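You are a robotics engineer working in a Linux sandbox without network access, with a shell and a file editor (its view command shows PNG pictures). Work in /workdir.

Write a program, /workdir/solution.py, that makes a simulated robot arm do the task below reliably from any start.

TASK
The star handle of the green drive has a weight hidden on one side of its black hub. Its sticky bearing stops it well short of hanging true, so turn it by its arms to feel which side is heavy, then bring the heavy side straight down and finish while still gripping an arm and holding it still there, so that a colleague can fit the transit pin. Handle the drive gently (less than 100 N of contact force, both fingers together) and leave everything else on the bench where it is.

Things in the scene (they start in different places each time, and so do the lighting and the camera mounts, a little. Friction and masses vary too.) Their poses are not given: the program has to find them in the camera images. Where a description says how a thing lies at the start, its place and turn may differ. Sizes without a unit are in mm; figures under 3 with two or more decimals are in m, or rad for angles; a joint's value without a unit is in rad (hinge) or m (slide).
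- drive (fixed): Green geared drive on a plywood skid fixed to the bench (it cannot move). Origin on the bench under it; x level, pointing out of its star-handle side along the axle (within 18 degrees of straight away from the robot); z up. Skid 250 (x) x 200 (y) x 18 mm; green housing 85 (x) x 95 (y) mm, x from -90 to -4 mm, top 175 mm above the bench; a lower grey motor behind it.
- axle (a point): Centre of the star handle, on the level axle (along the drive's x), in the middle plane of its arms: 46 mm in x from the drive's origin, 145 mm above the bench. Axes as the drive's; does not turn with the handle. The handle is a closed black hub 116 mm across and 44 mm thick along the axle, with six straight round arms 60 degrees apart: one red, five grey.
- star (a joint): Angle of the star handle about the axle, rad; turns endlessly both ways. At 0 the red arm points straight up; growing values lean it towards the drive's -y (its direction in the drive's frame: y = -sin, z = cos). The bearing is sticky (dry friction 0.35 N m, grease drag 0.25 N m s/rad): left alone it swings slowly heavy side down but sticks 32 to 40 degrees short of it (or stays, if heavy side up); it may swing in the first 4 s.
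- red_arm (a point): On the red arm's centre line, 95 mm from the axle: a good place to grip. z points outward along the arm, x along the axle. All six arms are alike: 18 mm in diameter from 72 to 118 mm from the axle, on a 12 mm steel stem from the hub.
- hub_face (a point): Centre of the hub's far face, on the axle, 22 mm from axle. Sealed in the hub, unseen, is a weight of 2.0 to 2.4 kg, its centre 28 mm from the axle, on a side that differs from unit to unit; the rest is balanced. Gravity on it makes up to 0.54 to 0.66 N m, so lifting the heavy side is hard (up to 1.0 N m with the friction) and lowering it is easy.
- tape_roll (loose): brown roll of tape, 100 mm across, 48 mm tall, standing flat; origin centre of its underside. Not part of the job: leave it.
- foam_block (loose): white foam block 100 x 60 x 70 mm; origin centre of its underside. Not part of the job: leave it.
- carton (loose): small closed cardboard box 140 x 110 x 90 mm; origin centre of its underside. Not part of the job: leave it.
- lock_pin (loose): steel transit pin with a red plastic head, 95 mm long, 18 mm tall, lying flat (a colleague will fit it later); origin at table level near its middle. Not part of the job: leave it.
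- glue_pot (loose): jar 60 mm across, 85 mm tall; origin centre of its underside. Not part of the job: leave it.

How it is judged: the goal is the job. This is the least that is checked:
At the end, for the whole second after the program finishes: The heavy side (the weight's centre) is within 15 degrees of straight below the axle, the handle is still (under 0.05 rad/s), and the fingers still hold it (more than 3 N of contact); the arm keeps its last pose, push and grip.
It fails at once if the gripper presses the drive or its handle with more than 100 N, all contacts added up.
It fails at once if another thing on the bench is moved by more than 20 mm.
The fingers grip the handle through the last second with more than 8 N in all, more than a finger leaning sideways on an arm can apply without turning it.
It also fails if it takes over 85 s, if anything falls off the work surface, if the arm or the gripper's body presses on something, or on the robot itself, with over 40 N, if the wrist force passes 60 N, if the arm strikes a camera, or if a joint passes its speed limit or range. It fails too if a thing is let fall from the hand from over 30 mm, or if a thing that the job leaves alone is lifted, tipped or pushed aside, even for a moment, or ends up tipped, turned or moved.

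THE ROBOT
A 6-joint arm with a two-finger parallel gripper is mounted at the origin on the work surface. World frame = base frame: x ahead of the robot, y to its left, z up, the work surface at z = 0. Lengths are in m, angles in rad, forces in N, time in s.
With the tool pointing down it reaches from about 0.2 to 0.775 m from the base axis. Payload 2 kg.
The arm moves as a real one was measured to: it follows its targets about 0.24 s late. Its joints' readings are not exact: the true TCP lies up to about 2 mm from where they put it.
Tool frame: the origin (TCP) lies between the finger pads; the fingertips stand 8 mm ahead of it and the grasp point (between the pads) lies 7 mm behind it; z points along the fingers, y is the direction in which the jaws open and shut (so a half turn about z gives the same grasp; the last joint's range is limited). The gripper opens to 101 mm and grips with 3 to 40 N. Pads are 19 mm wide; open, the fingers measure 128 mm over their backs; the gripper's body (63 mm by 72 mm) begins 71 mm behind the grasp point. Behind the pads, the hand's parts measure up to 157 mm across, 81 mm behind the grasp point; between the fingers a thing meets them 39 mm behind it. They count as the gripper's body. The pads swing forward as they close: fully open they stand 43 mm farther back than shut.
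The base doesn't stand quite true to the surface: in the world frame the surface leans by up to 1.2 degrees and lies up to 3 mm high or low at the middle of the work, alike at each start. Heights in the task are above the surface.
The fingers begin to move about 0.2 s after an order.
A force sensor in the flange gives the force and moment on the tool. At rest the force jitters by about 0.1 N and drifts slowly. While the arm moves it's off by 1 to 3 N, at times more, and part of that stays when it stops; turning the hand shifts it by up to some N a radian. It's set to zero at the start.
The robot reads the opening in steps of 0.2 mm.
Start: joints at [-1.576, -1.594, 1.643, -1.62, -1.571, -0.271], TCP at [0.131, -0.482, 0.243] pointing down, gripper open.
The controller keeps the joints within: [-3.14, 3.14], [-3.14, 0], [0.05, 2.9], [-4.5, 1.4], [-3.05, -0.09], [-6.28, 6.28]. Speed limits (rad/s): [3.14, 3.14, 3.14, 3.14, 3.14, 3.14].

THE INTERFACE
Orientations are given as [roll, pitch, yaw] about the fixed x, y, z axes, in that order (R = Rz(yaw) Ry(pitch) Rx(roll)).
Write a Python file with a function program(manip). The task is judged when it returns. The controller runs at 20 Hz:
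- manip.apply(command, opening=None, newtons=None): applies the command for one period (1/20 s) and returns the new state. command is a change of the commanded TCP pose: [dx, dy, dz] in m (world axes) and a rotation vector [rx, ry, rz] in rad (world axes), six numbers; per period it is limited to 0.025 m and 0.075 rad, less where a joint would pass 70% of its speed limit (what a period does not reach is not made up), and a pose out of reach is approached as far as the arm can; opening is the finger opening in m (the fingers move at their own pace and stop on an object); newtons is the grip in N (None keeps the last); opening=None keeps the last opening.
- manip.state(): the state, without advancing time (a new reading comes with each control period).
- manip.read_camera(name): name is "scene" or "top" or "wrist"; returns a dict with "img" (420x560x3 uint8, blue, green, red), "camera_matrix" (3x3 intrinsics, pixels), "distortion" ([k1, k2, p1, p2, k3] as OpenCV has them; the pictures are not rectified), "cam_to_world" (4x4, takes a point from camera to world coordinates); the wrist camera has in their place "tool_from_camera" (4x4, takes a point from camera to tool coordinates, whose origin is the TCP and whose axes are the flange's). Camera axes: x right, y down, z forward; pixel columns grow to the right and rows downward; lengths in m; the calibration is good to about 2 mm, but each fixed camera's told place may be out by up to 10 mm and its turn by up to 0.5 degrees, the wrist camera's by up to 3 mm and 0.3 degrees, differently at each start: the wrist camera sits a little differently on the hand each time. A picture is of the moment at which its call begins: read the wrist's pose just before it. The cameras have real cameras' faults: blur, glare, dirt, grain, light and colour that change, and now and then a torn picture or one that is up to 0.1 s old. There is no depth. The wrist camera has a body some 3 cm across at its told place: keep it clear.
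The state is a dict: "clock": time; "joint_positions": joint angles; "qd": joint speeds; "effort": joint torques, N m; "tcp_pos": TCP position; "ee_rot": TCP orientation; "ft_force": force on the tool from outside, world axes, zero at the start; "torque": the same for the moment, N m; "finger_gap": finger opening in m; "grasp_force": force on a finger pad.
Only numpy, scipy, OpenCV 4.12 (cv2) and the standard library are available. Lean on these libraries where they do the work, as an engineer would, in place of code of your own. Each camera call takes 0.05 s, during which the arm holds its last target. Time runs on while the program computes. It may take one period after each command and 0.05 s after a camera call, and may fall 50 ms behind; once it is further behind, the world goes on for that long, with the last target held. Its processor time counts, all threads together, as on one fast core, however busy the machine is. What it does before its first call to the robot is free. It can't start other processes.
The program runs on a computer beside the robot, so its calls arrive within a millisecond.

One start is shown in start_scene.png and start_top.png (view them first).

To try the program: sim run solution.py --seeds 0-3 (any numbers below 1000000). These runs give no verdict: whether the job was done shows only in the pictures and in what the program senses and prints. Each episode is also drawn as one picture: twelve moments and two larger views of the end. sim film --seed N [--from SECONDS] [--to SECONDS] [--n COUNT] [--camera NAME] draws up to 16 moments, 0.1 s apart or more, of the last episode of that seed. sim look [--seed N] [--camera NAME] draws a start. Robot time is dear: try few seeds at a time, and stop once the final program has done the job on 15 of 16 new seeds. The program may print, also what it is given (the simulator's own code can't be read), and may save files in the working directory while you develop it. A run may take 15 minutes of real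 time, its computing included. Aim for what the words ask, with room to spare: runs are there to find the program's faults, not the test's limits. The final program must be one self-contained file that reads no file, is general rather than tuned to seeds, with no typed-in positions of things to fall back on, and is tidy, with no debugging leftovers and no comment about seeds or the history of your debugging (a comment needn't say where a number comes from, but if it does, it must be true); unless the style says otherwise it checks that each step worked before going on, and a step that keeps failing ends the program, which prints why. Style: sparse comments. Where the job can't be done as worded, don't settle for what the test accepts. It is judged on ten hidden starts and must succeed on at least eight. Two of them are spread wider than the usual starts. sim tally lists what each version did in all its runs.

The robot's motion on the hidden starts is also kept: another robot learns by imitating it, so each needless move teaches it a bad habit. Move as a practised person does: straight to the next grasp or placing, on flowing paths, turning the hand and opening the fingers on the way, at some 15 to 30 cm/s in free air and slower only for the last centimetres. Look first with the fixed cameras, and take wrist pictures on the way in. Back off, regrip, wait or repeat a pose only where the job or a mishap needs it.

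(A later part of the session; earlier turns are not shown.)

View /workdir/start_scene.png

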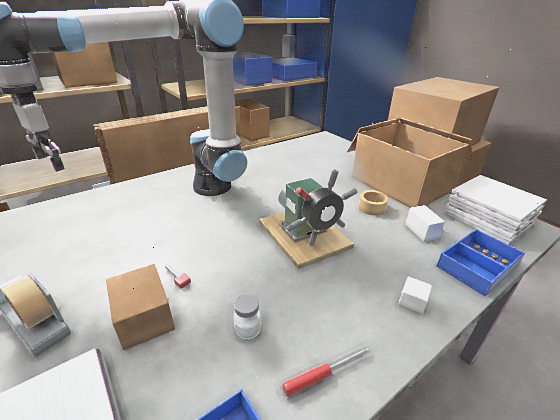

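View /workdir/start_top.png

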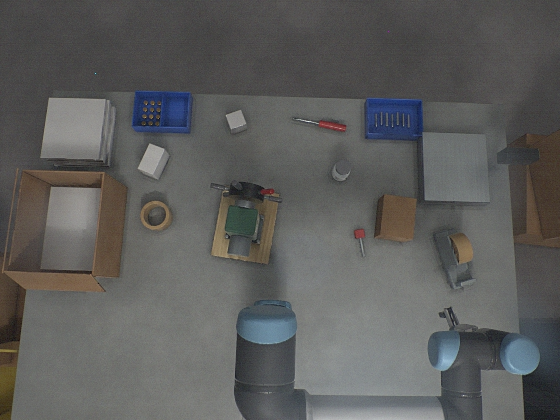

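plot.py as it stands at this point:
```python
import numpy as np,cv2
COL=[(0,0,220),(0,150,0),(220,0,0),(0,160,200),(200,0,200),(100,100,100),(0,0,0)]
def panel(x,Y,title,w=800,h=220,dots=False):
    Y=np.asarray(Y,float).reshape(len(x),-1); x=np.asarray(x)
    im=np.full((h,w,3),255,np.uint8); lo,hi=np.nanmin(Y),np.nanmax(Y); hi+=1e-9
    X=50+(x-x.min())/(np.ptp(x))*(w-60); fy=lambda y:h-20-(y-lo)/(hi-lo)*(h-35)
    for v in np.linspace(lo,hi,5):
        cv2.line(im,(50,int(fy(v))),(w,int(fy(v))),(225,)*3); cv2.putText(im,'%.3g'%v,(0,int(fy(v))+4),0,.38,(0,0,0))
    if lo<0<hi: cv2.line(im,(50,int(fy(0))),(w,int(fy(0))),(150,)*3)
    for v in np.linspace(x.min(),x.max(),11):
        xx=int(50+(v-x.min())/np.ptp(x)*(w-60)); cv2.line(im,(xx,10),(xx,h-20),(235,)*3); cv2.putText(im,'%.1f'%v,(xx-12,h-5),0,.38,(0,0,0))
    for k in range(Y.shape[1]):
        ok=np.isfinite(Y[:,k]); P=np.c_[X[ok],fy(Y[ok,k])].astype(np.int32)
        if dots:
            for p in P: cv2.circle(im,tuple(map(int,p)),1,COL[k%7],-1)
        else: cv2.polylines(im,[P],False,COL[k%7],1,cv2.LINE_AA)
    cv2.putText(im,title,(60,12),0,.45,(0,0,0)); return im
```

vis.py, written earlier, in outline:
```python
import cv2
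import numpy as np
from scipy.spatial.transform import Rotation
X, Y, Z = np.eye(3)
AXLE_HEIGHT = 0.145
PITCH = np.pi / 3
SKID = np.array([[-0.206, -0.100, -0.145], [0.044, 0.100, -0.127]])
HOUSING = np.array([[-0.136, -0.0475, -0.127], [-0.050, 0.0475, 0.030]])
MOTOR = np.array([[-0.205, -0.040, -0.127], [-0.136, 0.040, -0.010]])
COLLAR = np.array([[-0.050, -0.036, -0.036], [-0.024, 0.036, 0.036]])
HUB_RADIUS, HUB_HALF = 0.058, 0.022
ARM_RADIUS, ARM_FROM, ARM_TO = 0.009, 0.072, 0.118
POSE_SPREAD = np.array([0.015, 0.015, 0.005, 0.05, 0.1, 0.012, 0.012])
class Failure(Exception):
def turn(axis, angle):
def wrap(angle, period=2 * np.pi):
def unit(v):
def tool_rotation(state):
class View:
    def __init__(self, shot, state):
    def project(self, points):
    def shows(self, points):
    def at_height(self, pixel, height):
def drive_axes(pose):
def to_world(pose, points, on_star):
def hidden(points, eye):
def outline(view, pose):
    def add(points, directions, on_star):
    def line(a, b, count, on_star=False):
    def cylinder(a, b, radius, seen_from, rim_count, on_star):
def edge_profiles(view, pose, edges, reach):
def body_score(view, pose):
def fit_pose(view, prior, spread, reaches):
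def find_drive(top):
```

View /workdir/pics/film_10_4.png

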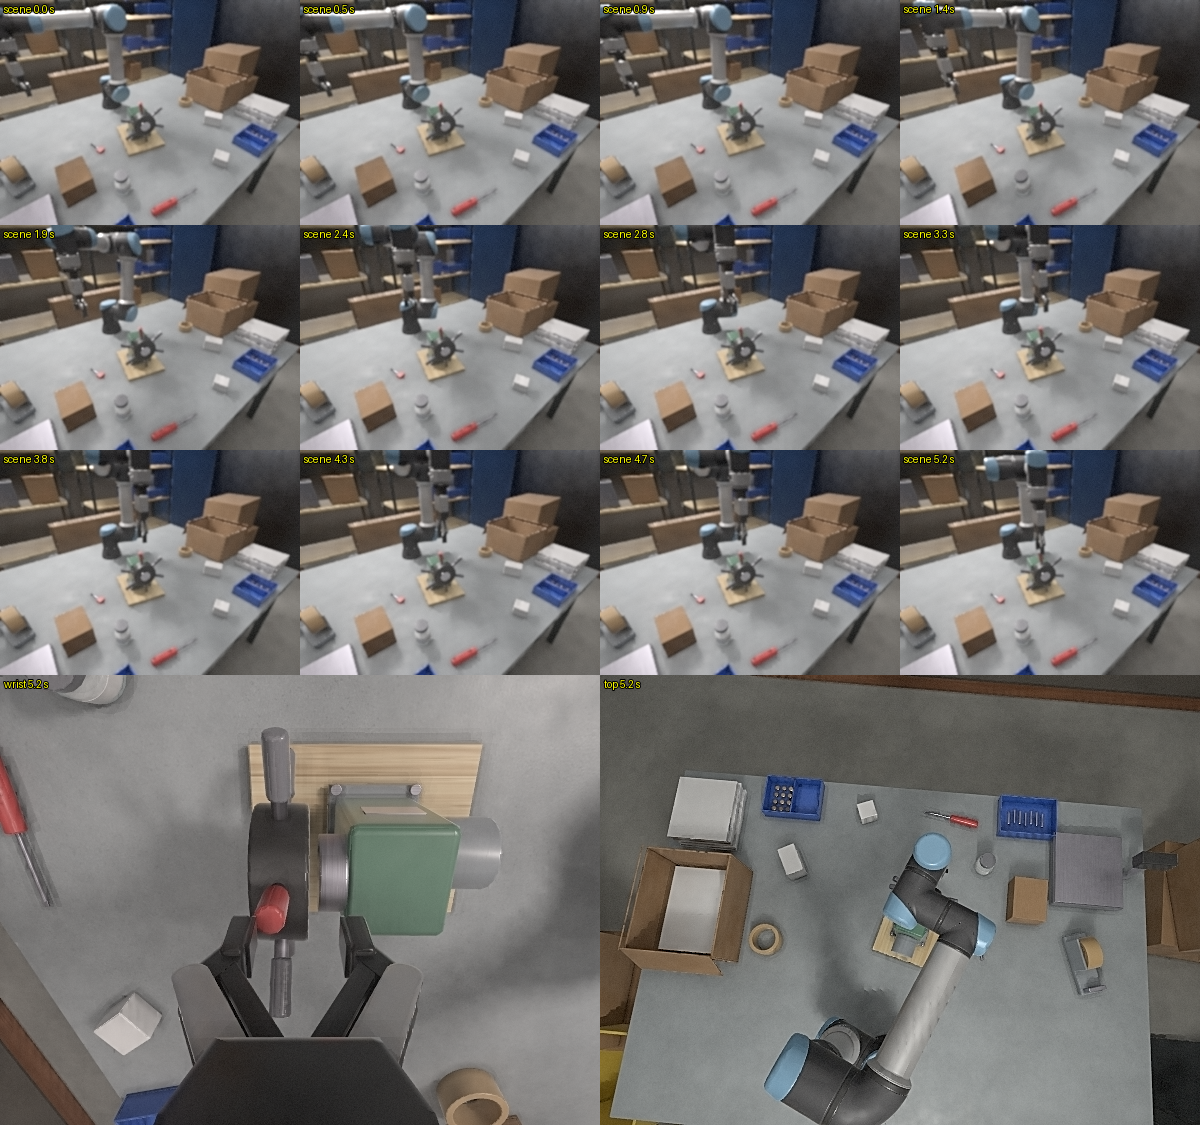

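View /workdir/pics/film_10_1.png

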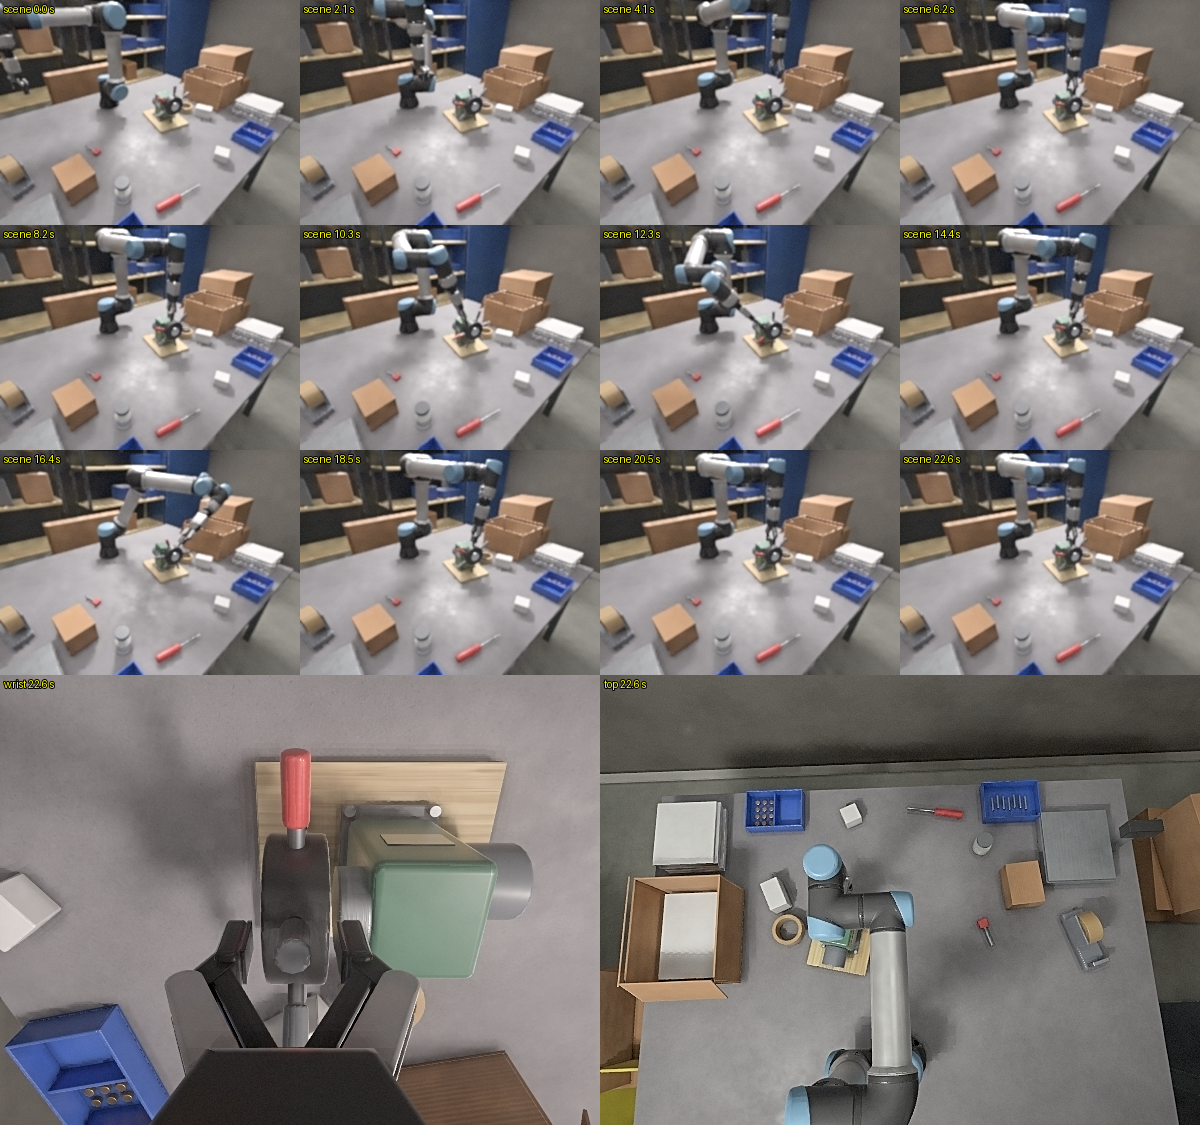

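```bash
cd /workdir; cat > dyn.py <<'E'
import pickle,glob
from plot import *
from vis import *
from scipy.signal import savgol_filter as sg
np.set_printoptions(precision=4,suppress=True,linewidth=150)
DH=[(0.1625,0,np.pi/2),(0,-.425,0),(0,-.3922,0),(.1333,0,np.pi/2),(.0997,0,-np.pi/2),(.0996,0,0)]
def fk(q):
    R=turn(Z,np.pi);p=np.zeros(3);Rs=[R];ps=[p]
    for (d,a,al),t in zip(DH,q):
        R=R@turn(Z,t);p=p+R@[a,0,d];R=R@turn(X,al);Rs.append(R);ps.append(p)
    return np.array(Rs),np.array(ps)
def jac(q,P):
    R,p=fk(q); z=R[:6,:,2]; return np.r_[np.cross(z,P-p[:6]).T,z.T]
def greg(q,up):
    R,p=fk(q); z=R[:6,:,2]; cols=[]
    for link,ax in ((2,0),(3,0),(2,2),(4,2),(5,2),(6,0),(6,1),(2,1),(3,1)):
        c=np.cross(z,R[link][:,ax])@up; c[link:]=0; cols.append(c)
    return np.array(cols).T
def load(log):
    S=[l[3] for l in log]; return {k:np.array([s[k] for s in S]) for k in S[0]}
if __name__=='__main__':
  from scipy.optimize import least_squares
  cols=[]
  for f in sorted(glob.glob('data/e1_*')):
    log=pickle.load(open(f,'rb'))[0]; d=load(log); q=d['joint_positions'];t=d['clock']
    for i in (0,200,300,450): R,p=fk(q[i]); print(R[6].T@(d['tcp_pos'][i]-p[6]),Rotation.from_matrix(R[6].T@tool_rotation(log[i][3])).as_rotvec())
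    st=(abs(d['qd']).max(1)<.01)&np.array([l[0]=='hold' for l in log]); st[0]=True
    up=lambda x:unit(np.array([x[1],-x[0],1]))
    r=least_squares(lambda x:np.concatenate([greg(a,up(x))@x[2:]-e for a,e in zip(q[st],d['effort'][st])]),np.zeros(11)); print(r.x,r.fun.reshape(-1,6).std(0))
    res=d['effort']-np.array([greg(a,up(r.x))@r.x[2:] for a in q]); np.save('data/grav.npy',r.x)
    C=log[-1][1]-[0,0,.1]
    W=np.array([np.linalg.solve(jac(a,C).T,-e) for a,e in zip(q,res)])
    R=Rotation.from_euler('xyz',d['ee_rot']); dev=R.inv().apply(d['tcp_pos']+R.apply([0,0,.1])-C)*1e3
    k=t>8.5
    cols.append(np.vstack([panel(t[k],res[k,:3],'res012'),panel(t[k],res[k,3:],'res345'),panel(t[k],W[k,:3],'F'),panel(t[k],W[k,3],'tau axle'),panel(t[k],dev[k],'dev of centre, tool')]))
  cv2.imwrite('pics/p.png',np.hstack(cols))
E
python3 dyn.py
```

View /workdir/pics/p.png

```text
[-0.0006 -0.0003  0.2254] [-0.      0.     -1.5708]
[-0.0003  0.0008  0.2258] [ 0.     -0.     -1.5708]
[0.0002 0.0004 0.2252] [ 0.     -0.     -1.5708]
[0.0004 0.0002 0.2252] [ 0.     -0.     -1.5708]
[  0.0191   0.0084 -44.6319 -20.1705  14.0873   2.4033   1.7556   0.0008  -0.0057  -0.0324   0.2423] [0.0402 0.0374 0.03   0.0087 0.0074 0.007 ]
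[-0.0006 -0.0003  0.2254] [ 0.     -0.     -1.5708]
[-0.0004  0.0007  0.2258] [-0.     -0.     -1.5708]
[0.0001 0.0004 0.2252] [ 0.     -0.     -1.5708]
[0.0002 0.0002 0.2251] [-0.      0.     -1.5708]
[  0.0185   0.0092 -44.5774 -20.1584  15.114    2.4022   1.7589   0.0023  -0.0066  -0.07     0.1574] [0.0405 0.0251 0.0321 0.0084 0.0074 0.0078]
```

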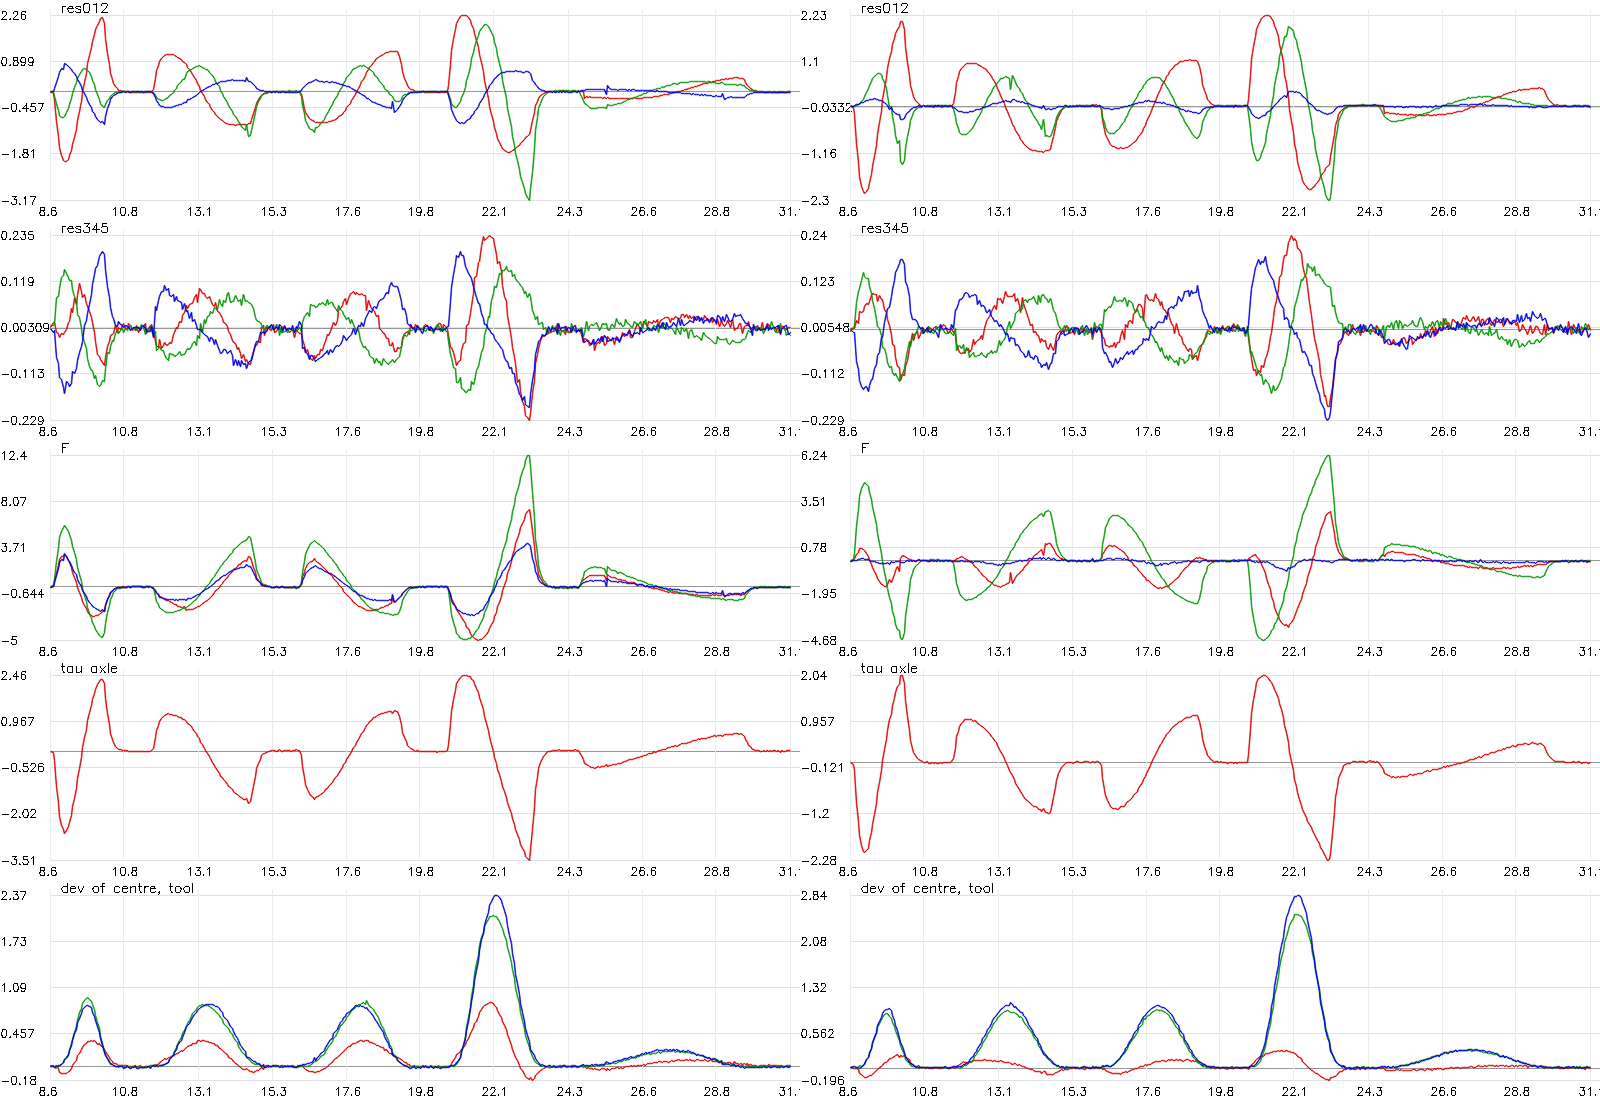

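```bash
cd /workdir; cat > dyn2.py <<'E'
from dyn import *
from scipy.optimize import least_squares
def pts(q):
    R,p=fk(q); return np.array([p[2]/2+p[1]/2+.138*R[2][:,2],p[2],p[3]/2+p[2]/2,p[3],p[4],p[5],p[6],p[6]+.15*R[6][:,2]])
LINK=np.array([2,2,3,3,4,5,6,6])
def regs(d):
    q,qd,t=d['joint_positions'],d['qd'],d['clock']; qdd=np.gradient(qd,t,axis=0); Js=[];As=[]
    for a,v,w in zip(q,qd,qdd):
        h=.02; P=pts(a); As.append((pts(a+v*h+w*h*h/2)+pts(a-v*h+w*h*h/2)-2*P)/h/h)
        Js.append([jac(a,x)[:3]*(np.arange(6)<l) for x,l in zip(P,LINK)])
    return np.array(Js),np.array(As),qdd,qd
def design(r,lean):
    J,A,qdd,qd=r; up=unit(np.array([lean[1],-lean[0],1]))
    return np.concatenate([np.einsum('nmij,nmi->njm',J,A+9.81*up),qdd[...,None]],2)
if __name__=='__main__':
    D=[load(pickle.load(open(f,'rb'))[0]) for f in sorted(glob.glob('data/e1_*'))]
    Rg=[regs(d) for d in D]; E=np.concatenate([d['effort'] for d in D])
    def fit(l):
        A=np.concatenate([design(r,l) for r in Rg]).reshape(E.size,-1); m=np.linalg.lstsq(A,E.ravel(),rcond=1e-7)[0]; return A@m-E.ravel(),m
    l=least_squares(lambda l:fit(l)[0],[.019,.009]).x; res,m=fit(l); print(l,m,res.reshape(-1,6).std(0))
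    P=[]
    for d,r in zip(D,Rg):
        e=d['effort']-design(r,l)@m; C=d['tcp_pos'][-1]-[0,0,.1]; k=d['clock']>4
        W=np.array([np.linalg.solve(jac(a,C).T,-x) for a,x in zip(d['joint_positions'],e)])
        P+=[panel(d['clock'],e,'res'),panel(d['clock'][k],W[k,3],'tau axle')]
    log,stars,w,a0=pickle.load(open(glob.glob('data/e2_*')[0],'rb')); d=load(log); t=d['clock']; e=d['effort']-design(regs(d),l)@m
    R=Rotation.from_euler('xyz',d['ee_rot']); G=d['tcp_pos']-R.apply([0,0,.007]); ax=drive_axes(w)[:,0]
    W=np.array([np.linalg.solve(jac(a,g).T,-x) for a,x,g in zip(d['joint_positions'],e,G)])
    tau=(W[:,3:]+np.cross(G-w[:3],W[:,:3]))@ax; th=(R*R[110].inv()).as_rotvec()@ax
    F0=d['ft_force'][105:118].mean(0); tf=np.cross(G-w[:3],d['ft_force']-F0)@ax
    loc=R[110].inv().apply(w[:3]-d['tcp_pos'][115]); Cm=(d['tcp_pos']+R.apply(loc)-w[:3])@drive_axes(w)*1e3
    Cc=(np.array([x[1] for x in log])+Rotation.from_rotvec([x[2] for x in log]).apply(loc)-w[:3])@drive_axes(w)*1e3
    k=t>5.8
    P.append(panel(t[k],np.c_[Cm,Cc][k],'centre meas, cmd'))
    Q=[panel(t[k],R.inv().apply(W[:,:3])[k],'F from effort'),panel(t[k],R.inv().apply(W[:,3:])[k],'Mg'),panel(t[k],R.inv().apply(d['ft_force']-W[:,:3])[k],'ft err'),panel(th[k],np.c_[tau,tf][k],'tau vs angle',h=440)]
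    cv2.imwrite('pics/p.png',np.hstack([np.vstack(P),np.vstack(Q)]))
E
python3 dyn2.py
```

View /workdir/pics/p.png

```text
[0.0219 0.0074] [-10.9453  23.649  -25.394    3.0003  12.4328 -17.3143  31.7261 -11.9206   0.6581] [0.139  0.2155 0.2002 0.0982 0.0338 0.1586]
```

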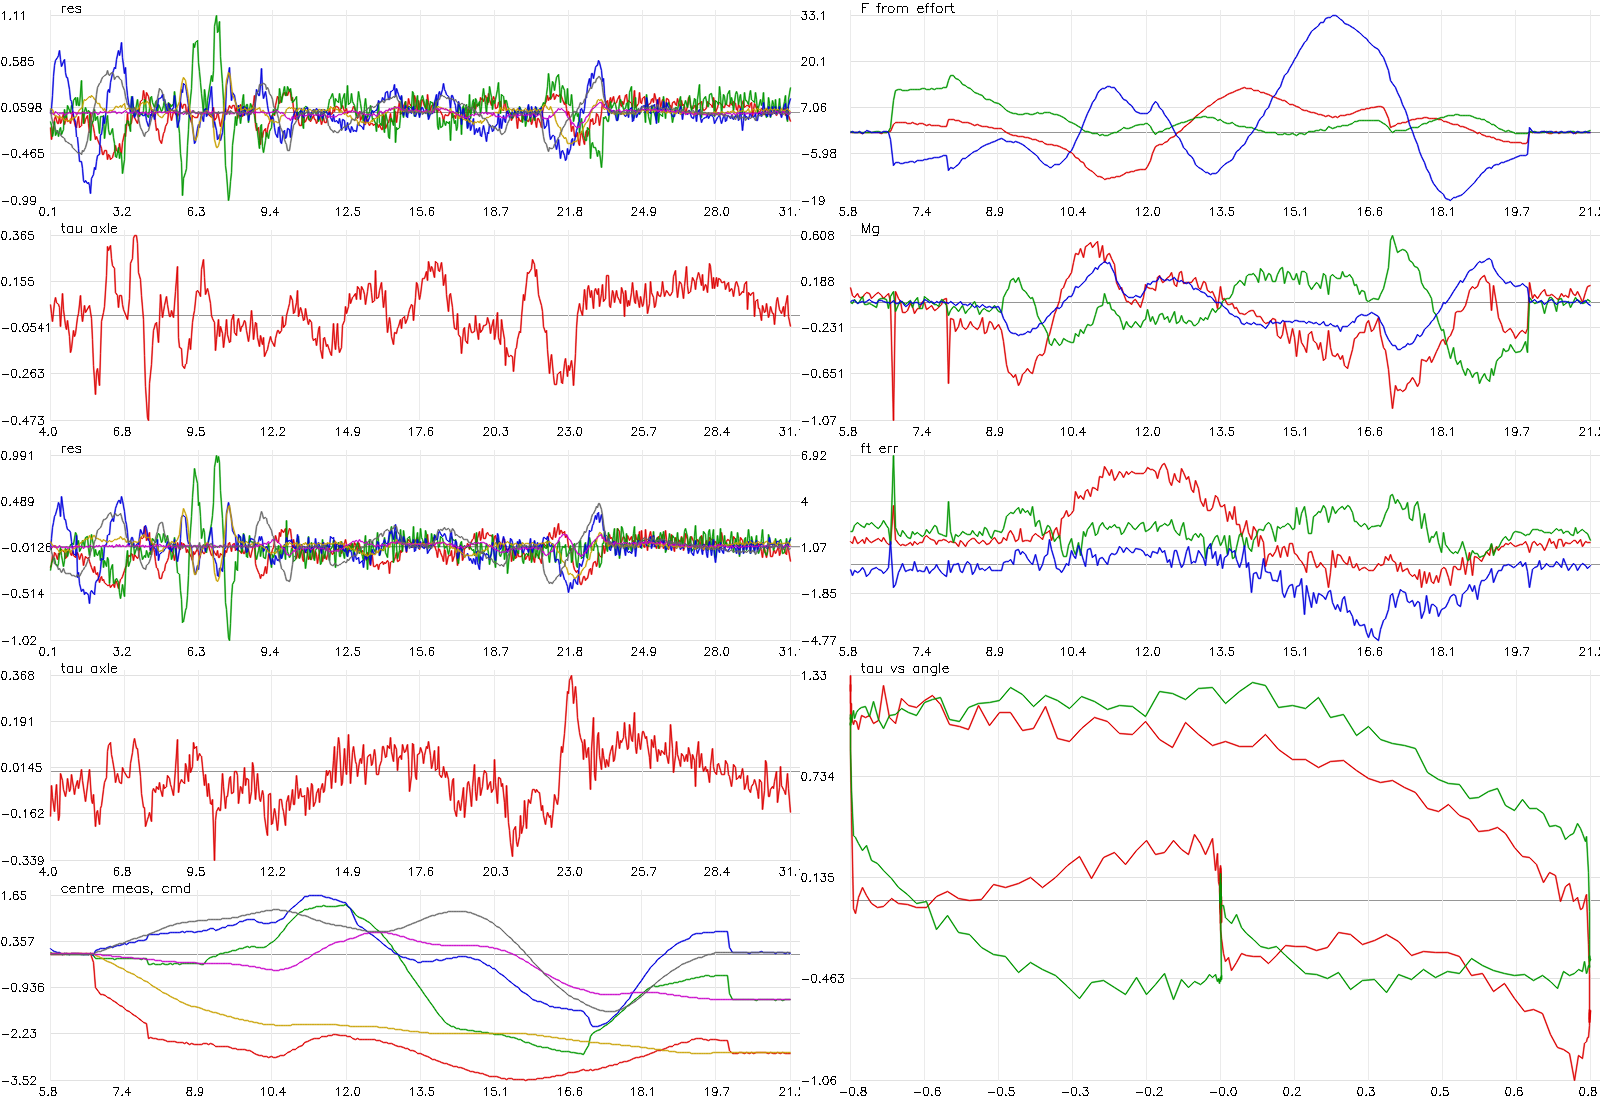

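```bash
cd /workdir; cat > dyn3.py <<'E'
from dyn2 import *
D=[load(pickle.load(open(f,'rb'))[0]) for f in sorted(glob.glob('data/e1_*'))]
for d in D: d['qd']=sg(d['qd'],7,2,axis=0)
Rg=[regs(d) for d in D]; E=np.concatenate([d['effort'] for d in D])
up=unit(np.array([.0088,-.0188,1]))
G=np.array([greg(a,up)[:,:5] for d in D for a in d['joint_positions']])
I=np.concatenate([np.einsum('nmij,nmi->njm',r[0],r[1]) for r in Rg])
dg=lambda x:x[:,:,None]*np.eye(6)
qdd=np.concatenate([r[2] for r in Rg]);qd=np.concatenate([r[3] for r in Rg])
jerk=np.gradient(qdd,axis=0)/.05
for name,B in dict(rot=[G,dg(qdd)],pm=[G,I,dg(qdd)],visc=[G,I,dg(qdd),dg(qd)],all=[G,I,dg(qdd),dg(qd),dg(np.tanh(qd/.01)),dg(jerk)]).items():
    A=np.concatenate(B,2).reshape(E.size,-1); m=np.linalg.lstsq(A,E.ravel(),rcond=1e-6)[0]; res=E-(A@m).reshape(-1,6); print(name,m,res.std(0))
n=len(D[0]['clock']);t=D[0]['clock']
cv2.imwrite('pics/p.png',np.vstack([panel(t,np.c_[(E-G@m[:5])[:n,j],res[:n,j],qdd[:n,j]],'j%d'%j,w=1500,h=180) for j in range(6)]))
E
python3 dyn3.py
```

View /workdir/pics/p.png

```text
rot [-44.5023 -20.1961  15.9842   2.3797   1.6393   2.7298   3.2956   2.2467   0.1842   0.0961   0.2081] [0.1182 0.2301 0.1583 0.0232 0.0345 0.0088]
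pm [-44.642  -20.1487  16.7718   2.4034   1.7621   9.1737   0.333    2.7665   0.1935   1.3615   0.4083   2.4011  -0.218    1.8653   1.854    1.9017
   0.2187   0.2371   0.2081] [0.052  0.0455 0.0408 0.0091 0.0092 0.0088]
visc [-44.6351 -20.1499  15.4898   2.403    1.7626   7.8783   0.7631   2.7655  -0.1599   1.7208   0.5808   2.1151  -0.1088   1.8678   1.8267   1.9003
   0.2179   0.2333   0.2081  -0.1663  -0.0494  -0.0997  -0.0256  -0.0198  -0.0156] [0.0328 0.0446 0.0393 0.0085 0.0079 0.0075]
all [-44.6333 -20.1518  15.3374   2.4027   1.7601   9.0952   0.5938   2.2112   0.549    1.1574   0.4436   2.383   -0.2468   1.8494   1.8716   1.9018
   0.2177   0.2342   0.2081  -0.183   -0.1097  -0.2367  -0.035    0.0045  -0.0168  -0.0012   0.003    0.0161   0.0012  -0.0085  -0.0001  -0.0134
  -0.0145  -0.0157  -0.0006   0.0025  -0.0011] [0.0311 0.0441 0.0378 0.0084 0.008  0.0075]
```

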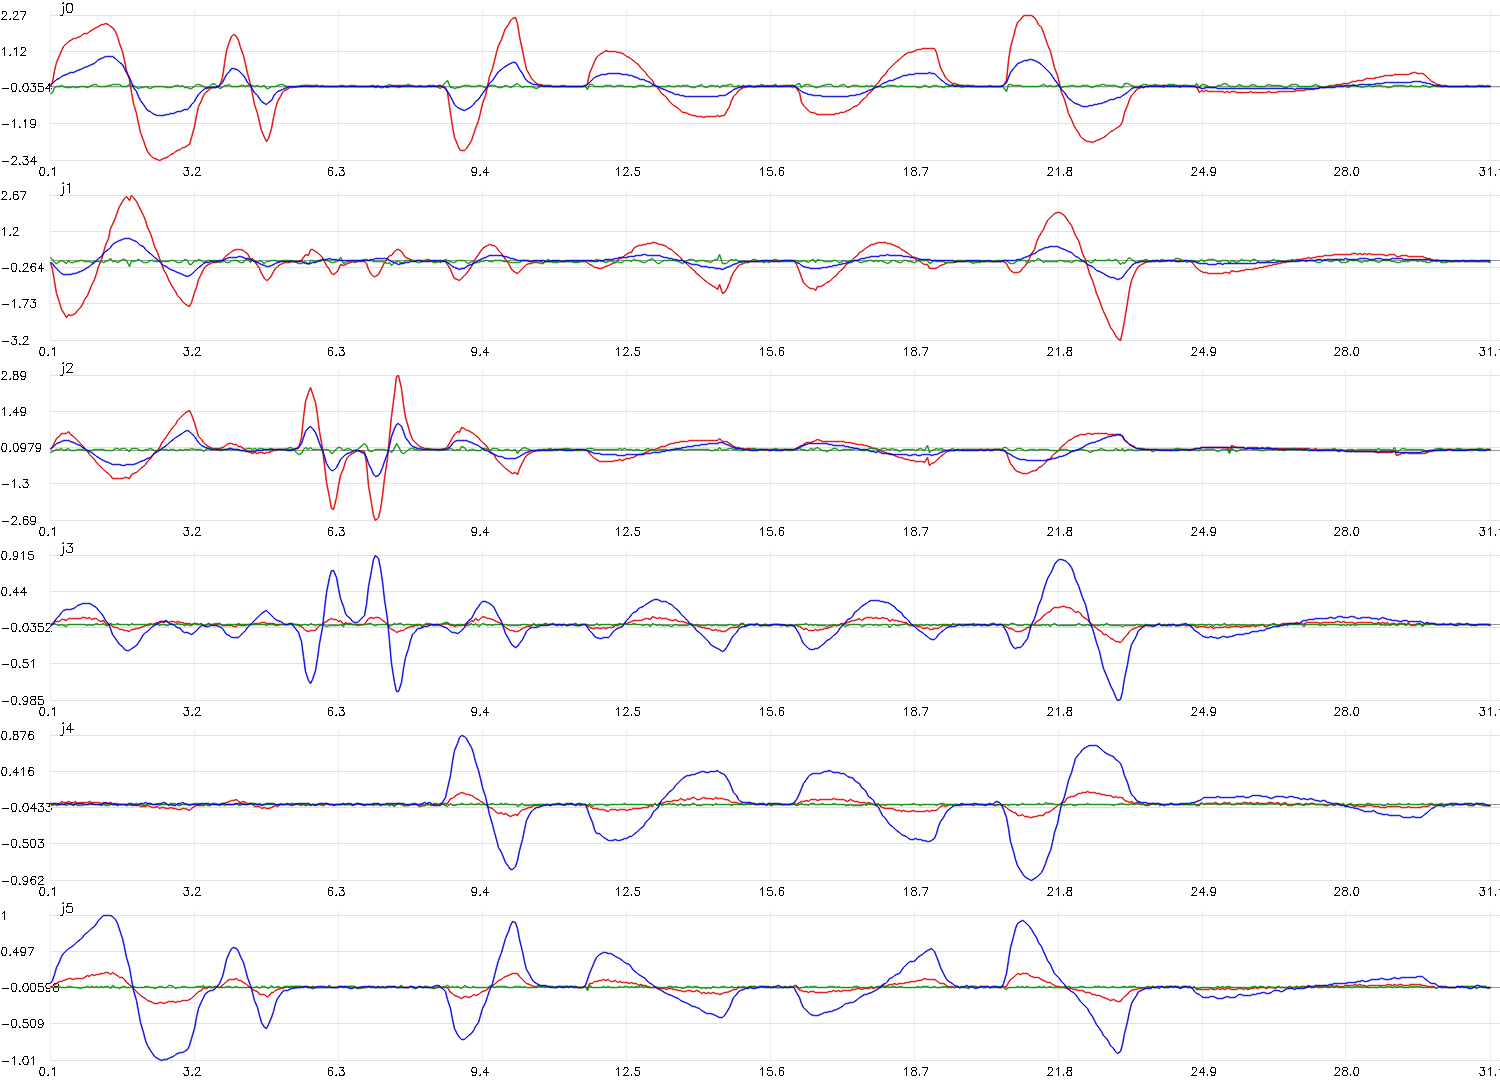

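```bash
cd /workdir; python3 - <<'E'
s=open('dyn2.py').read()
s=s.replace("p[2],p[3]/2+p[2]/2,p[3],p[4],p[5],p[6],p[6]+.15*R[6][:,2]])","p[3]/2+p[2]/2,p[4],p[5],p[6]])").replace("[2,2,3,3,4,5,6,6]","[2,3,4,5,6]")
s=s.replace("qdd[...,None]],2)","qdd[...,None]*np.eye(6)],2)").replace("qdd=np.gradient(qd,t,axis=0)","qdd=np.gradient(sg(qd,7,2,axis=0),t,axis=0)")
s=s.replace("k=t>5.8","k=t>5.8; Mt=R.inv().apply(d['torque']+1.76*np.cross(R.apply([0,0,1]),[0,0,1]));Ft=R.inv().apply(d['ft_force']-F0);Ft[:,0]=Mt[:,1]/.318; tm=np.cross(G-w[:3],R.apply(Ft))@ax").replace("np.c_[tau,tf]","np.c_[tau,tf,tm]")
open('dyn2.py','w').write(s)
E
python3 dyn2.py
```

View /workdir/pics/p.png

```text
[0.0187 0.0079] [8.8444 2.0868 1.7324 0.6647 1.792  1.912  2.0711 1.9101 0.2151 0.2196 0.2081] [0.0498 0.0451 0.0416 0.0087 0.0092 0.0088]
```

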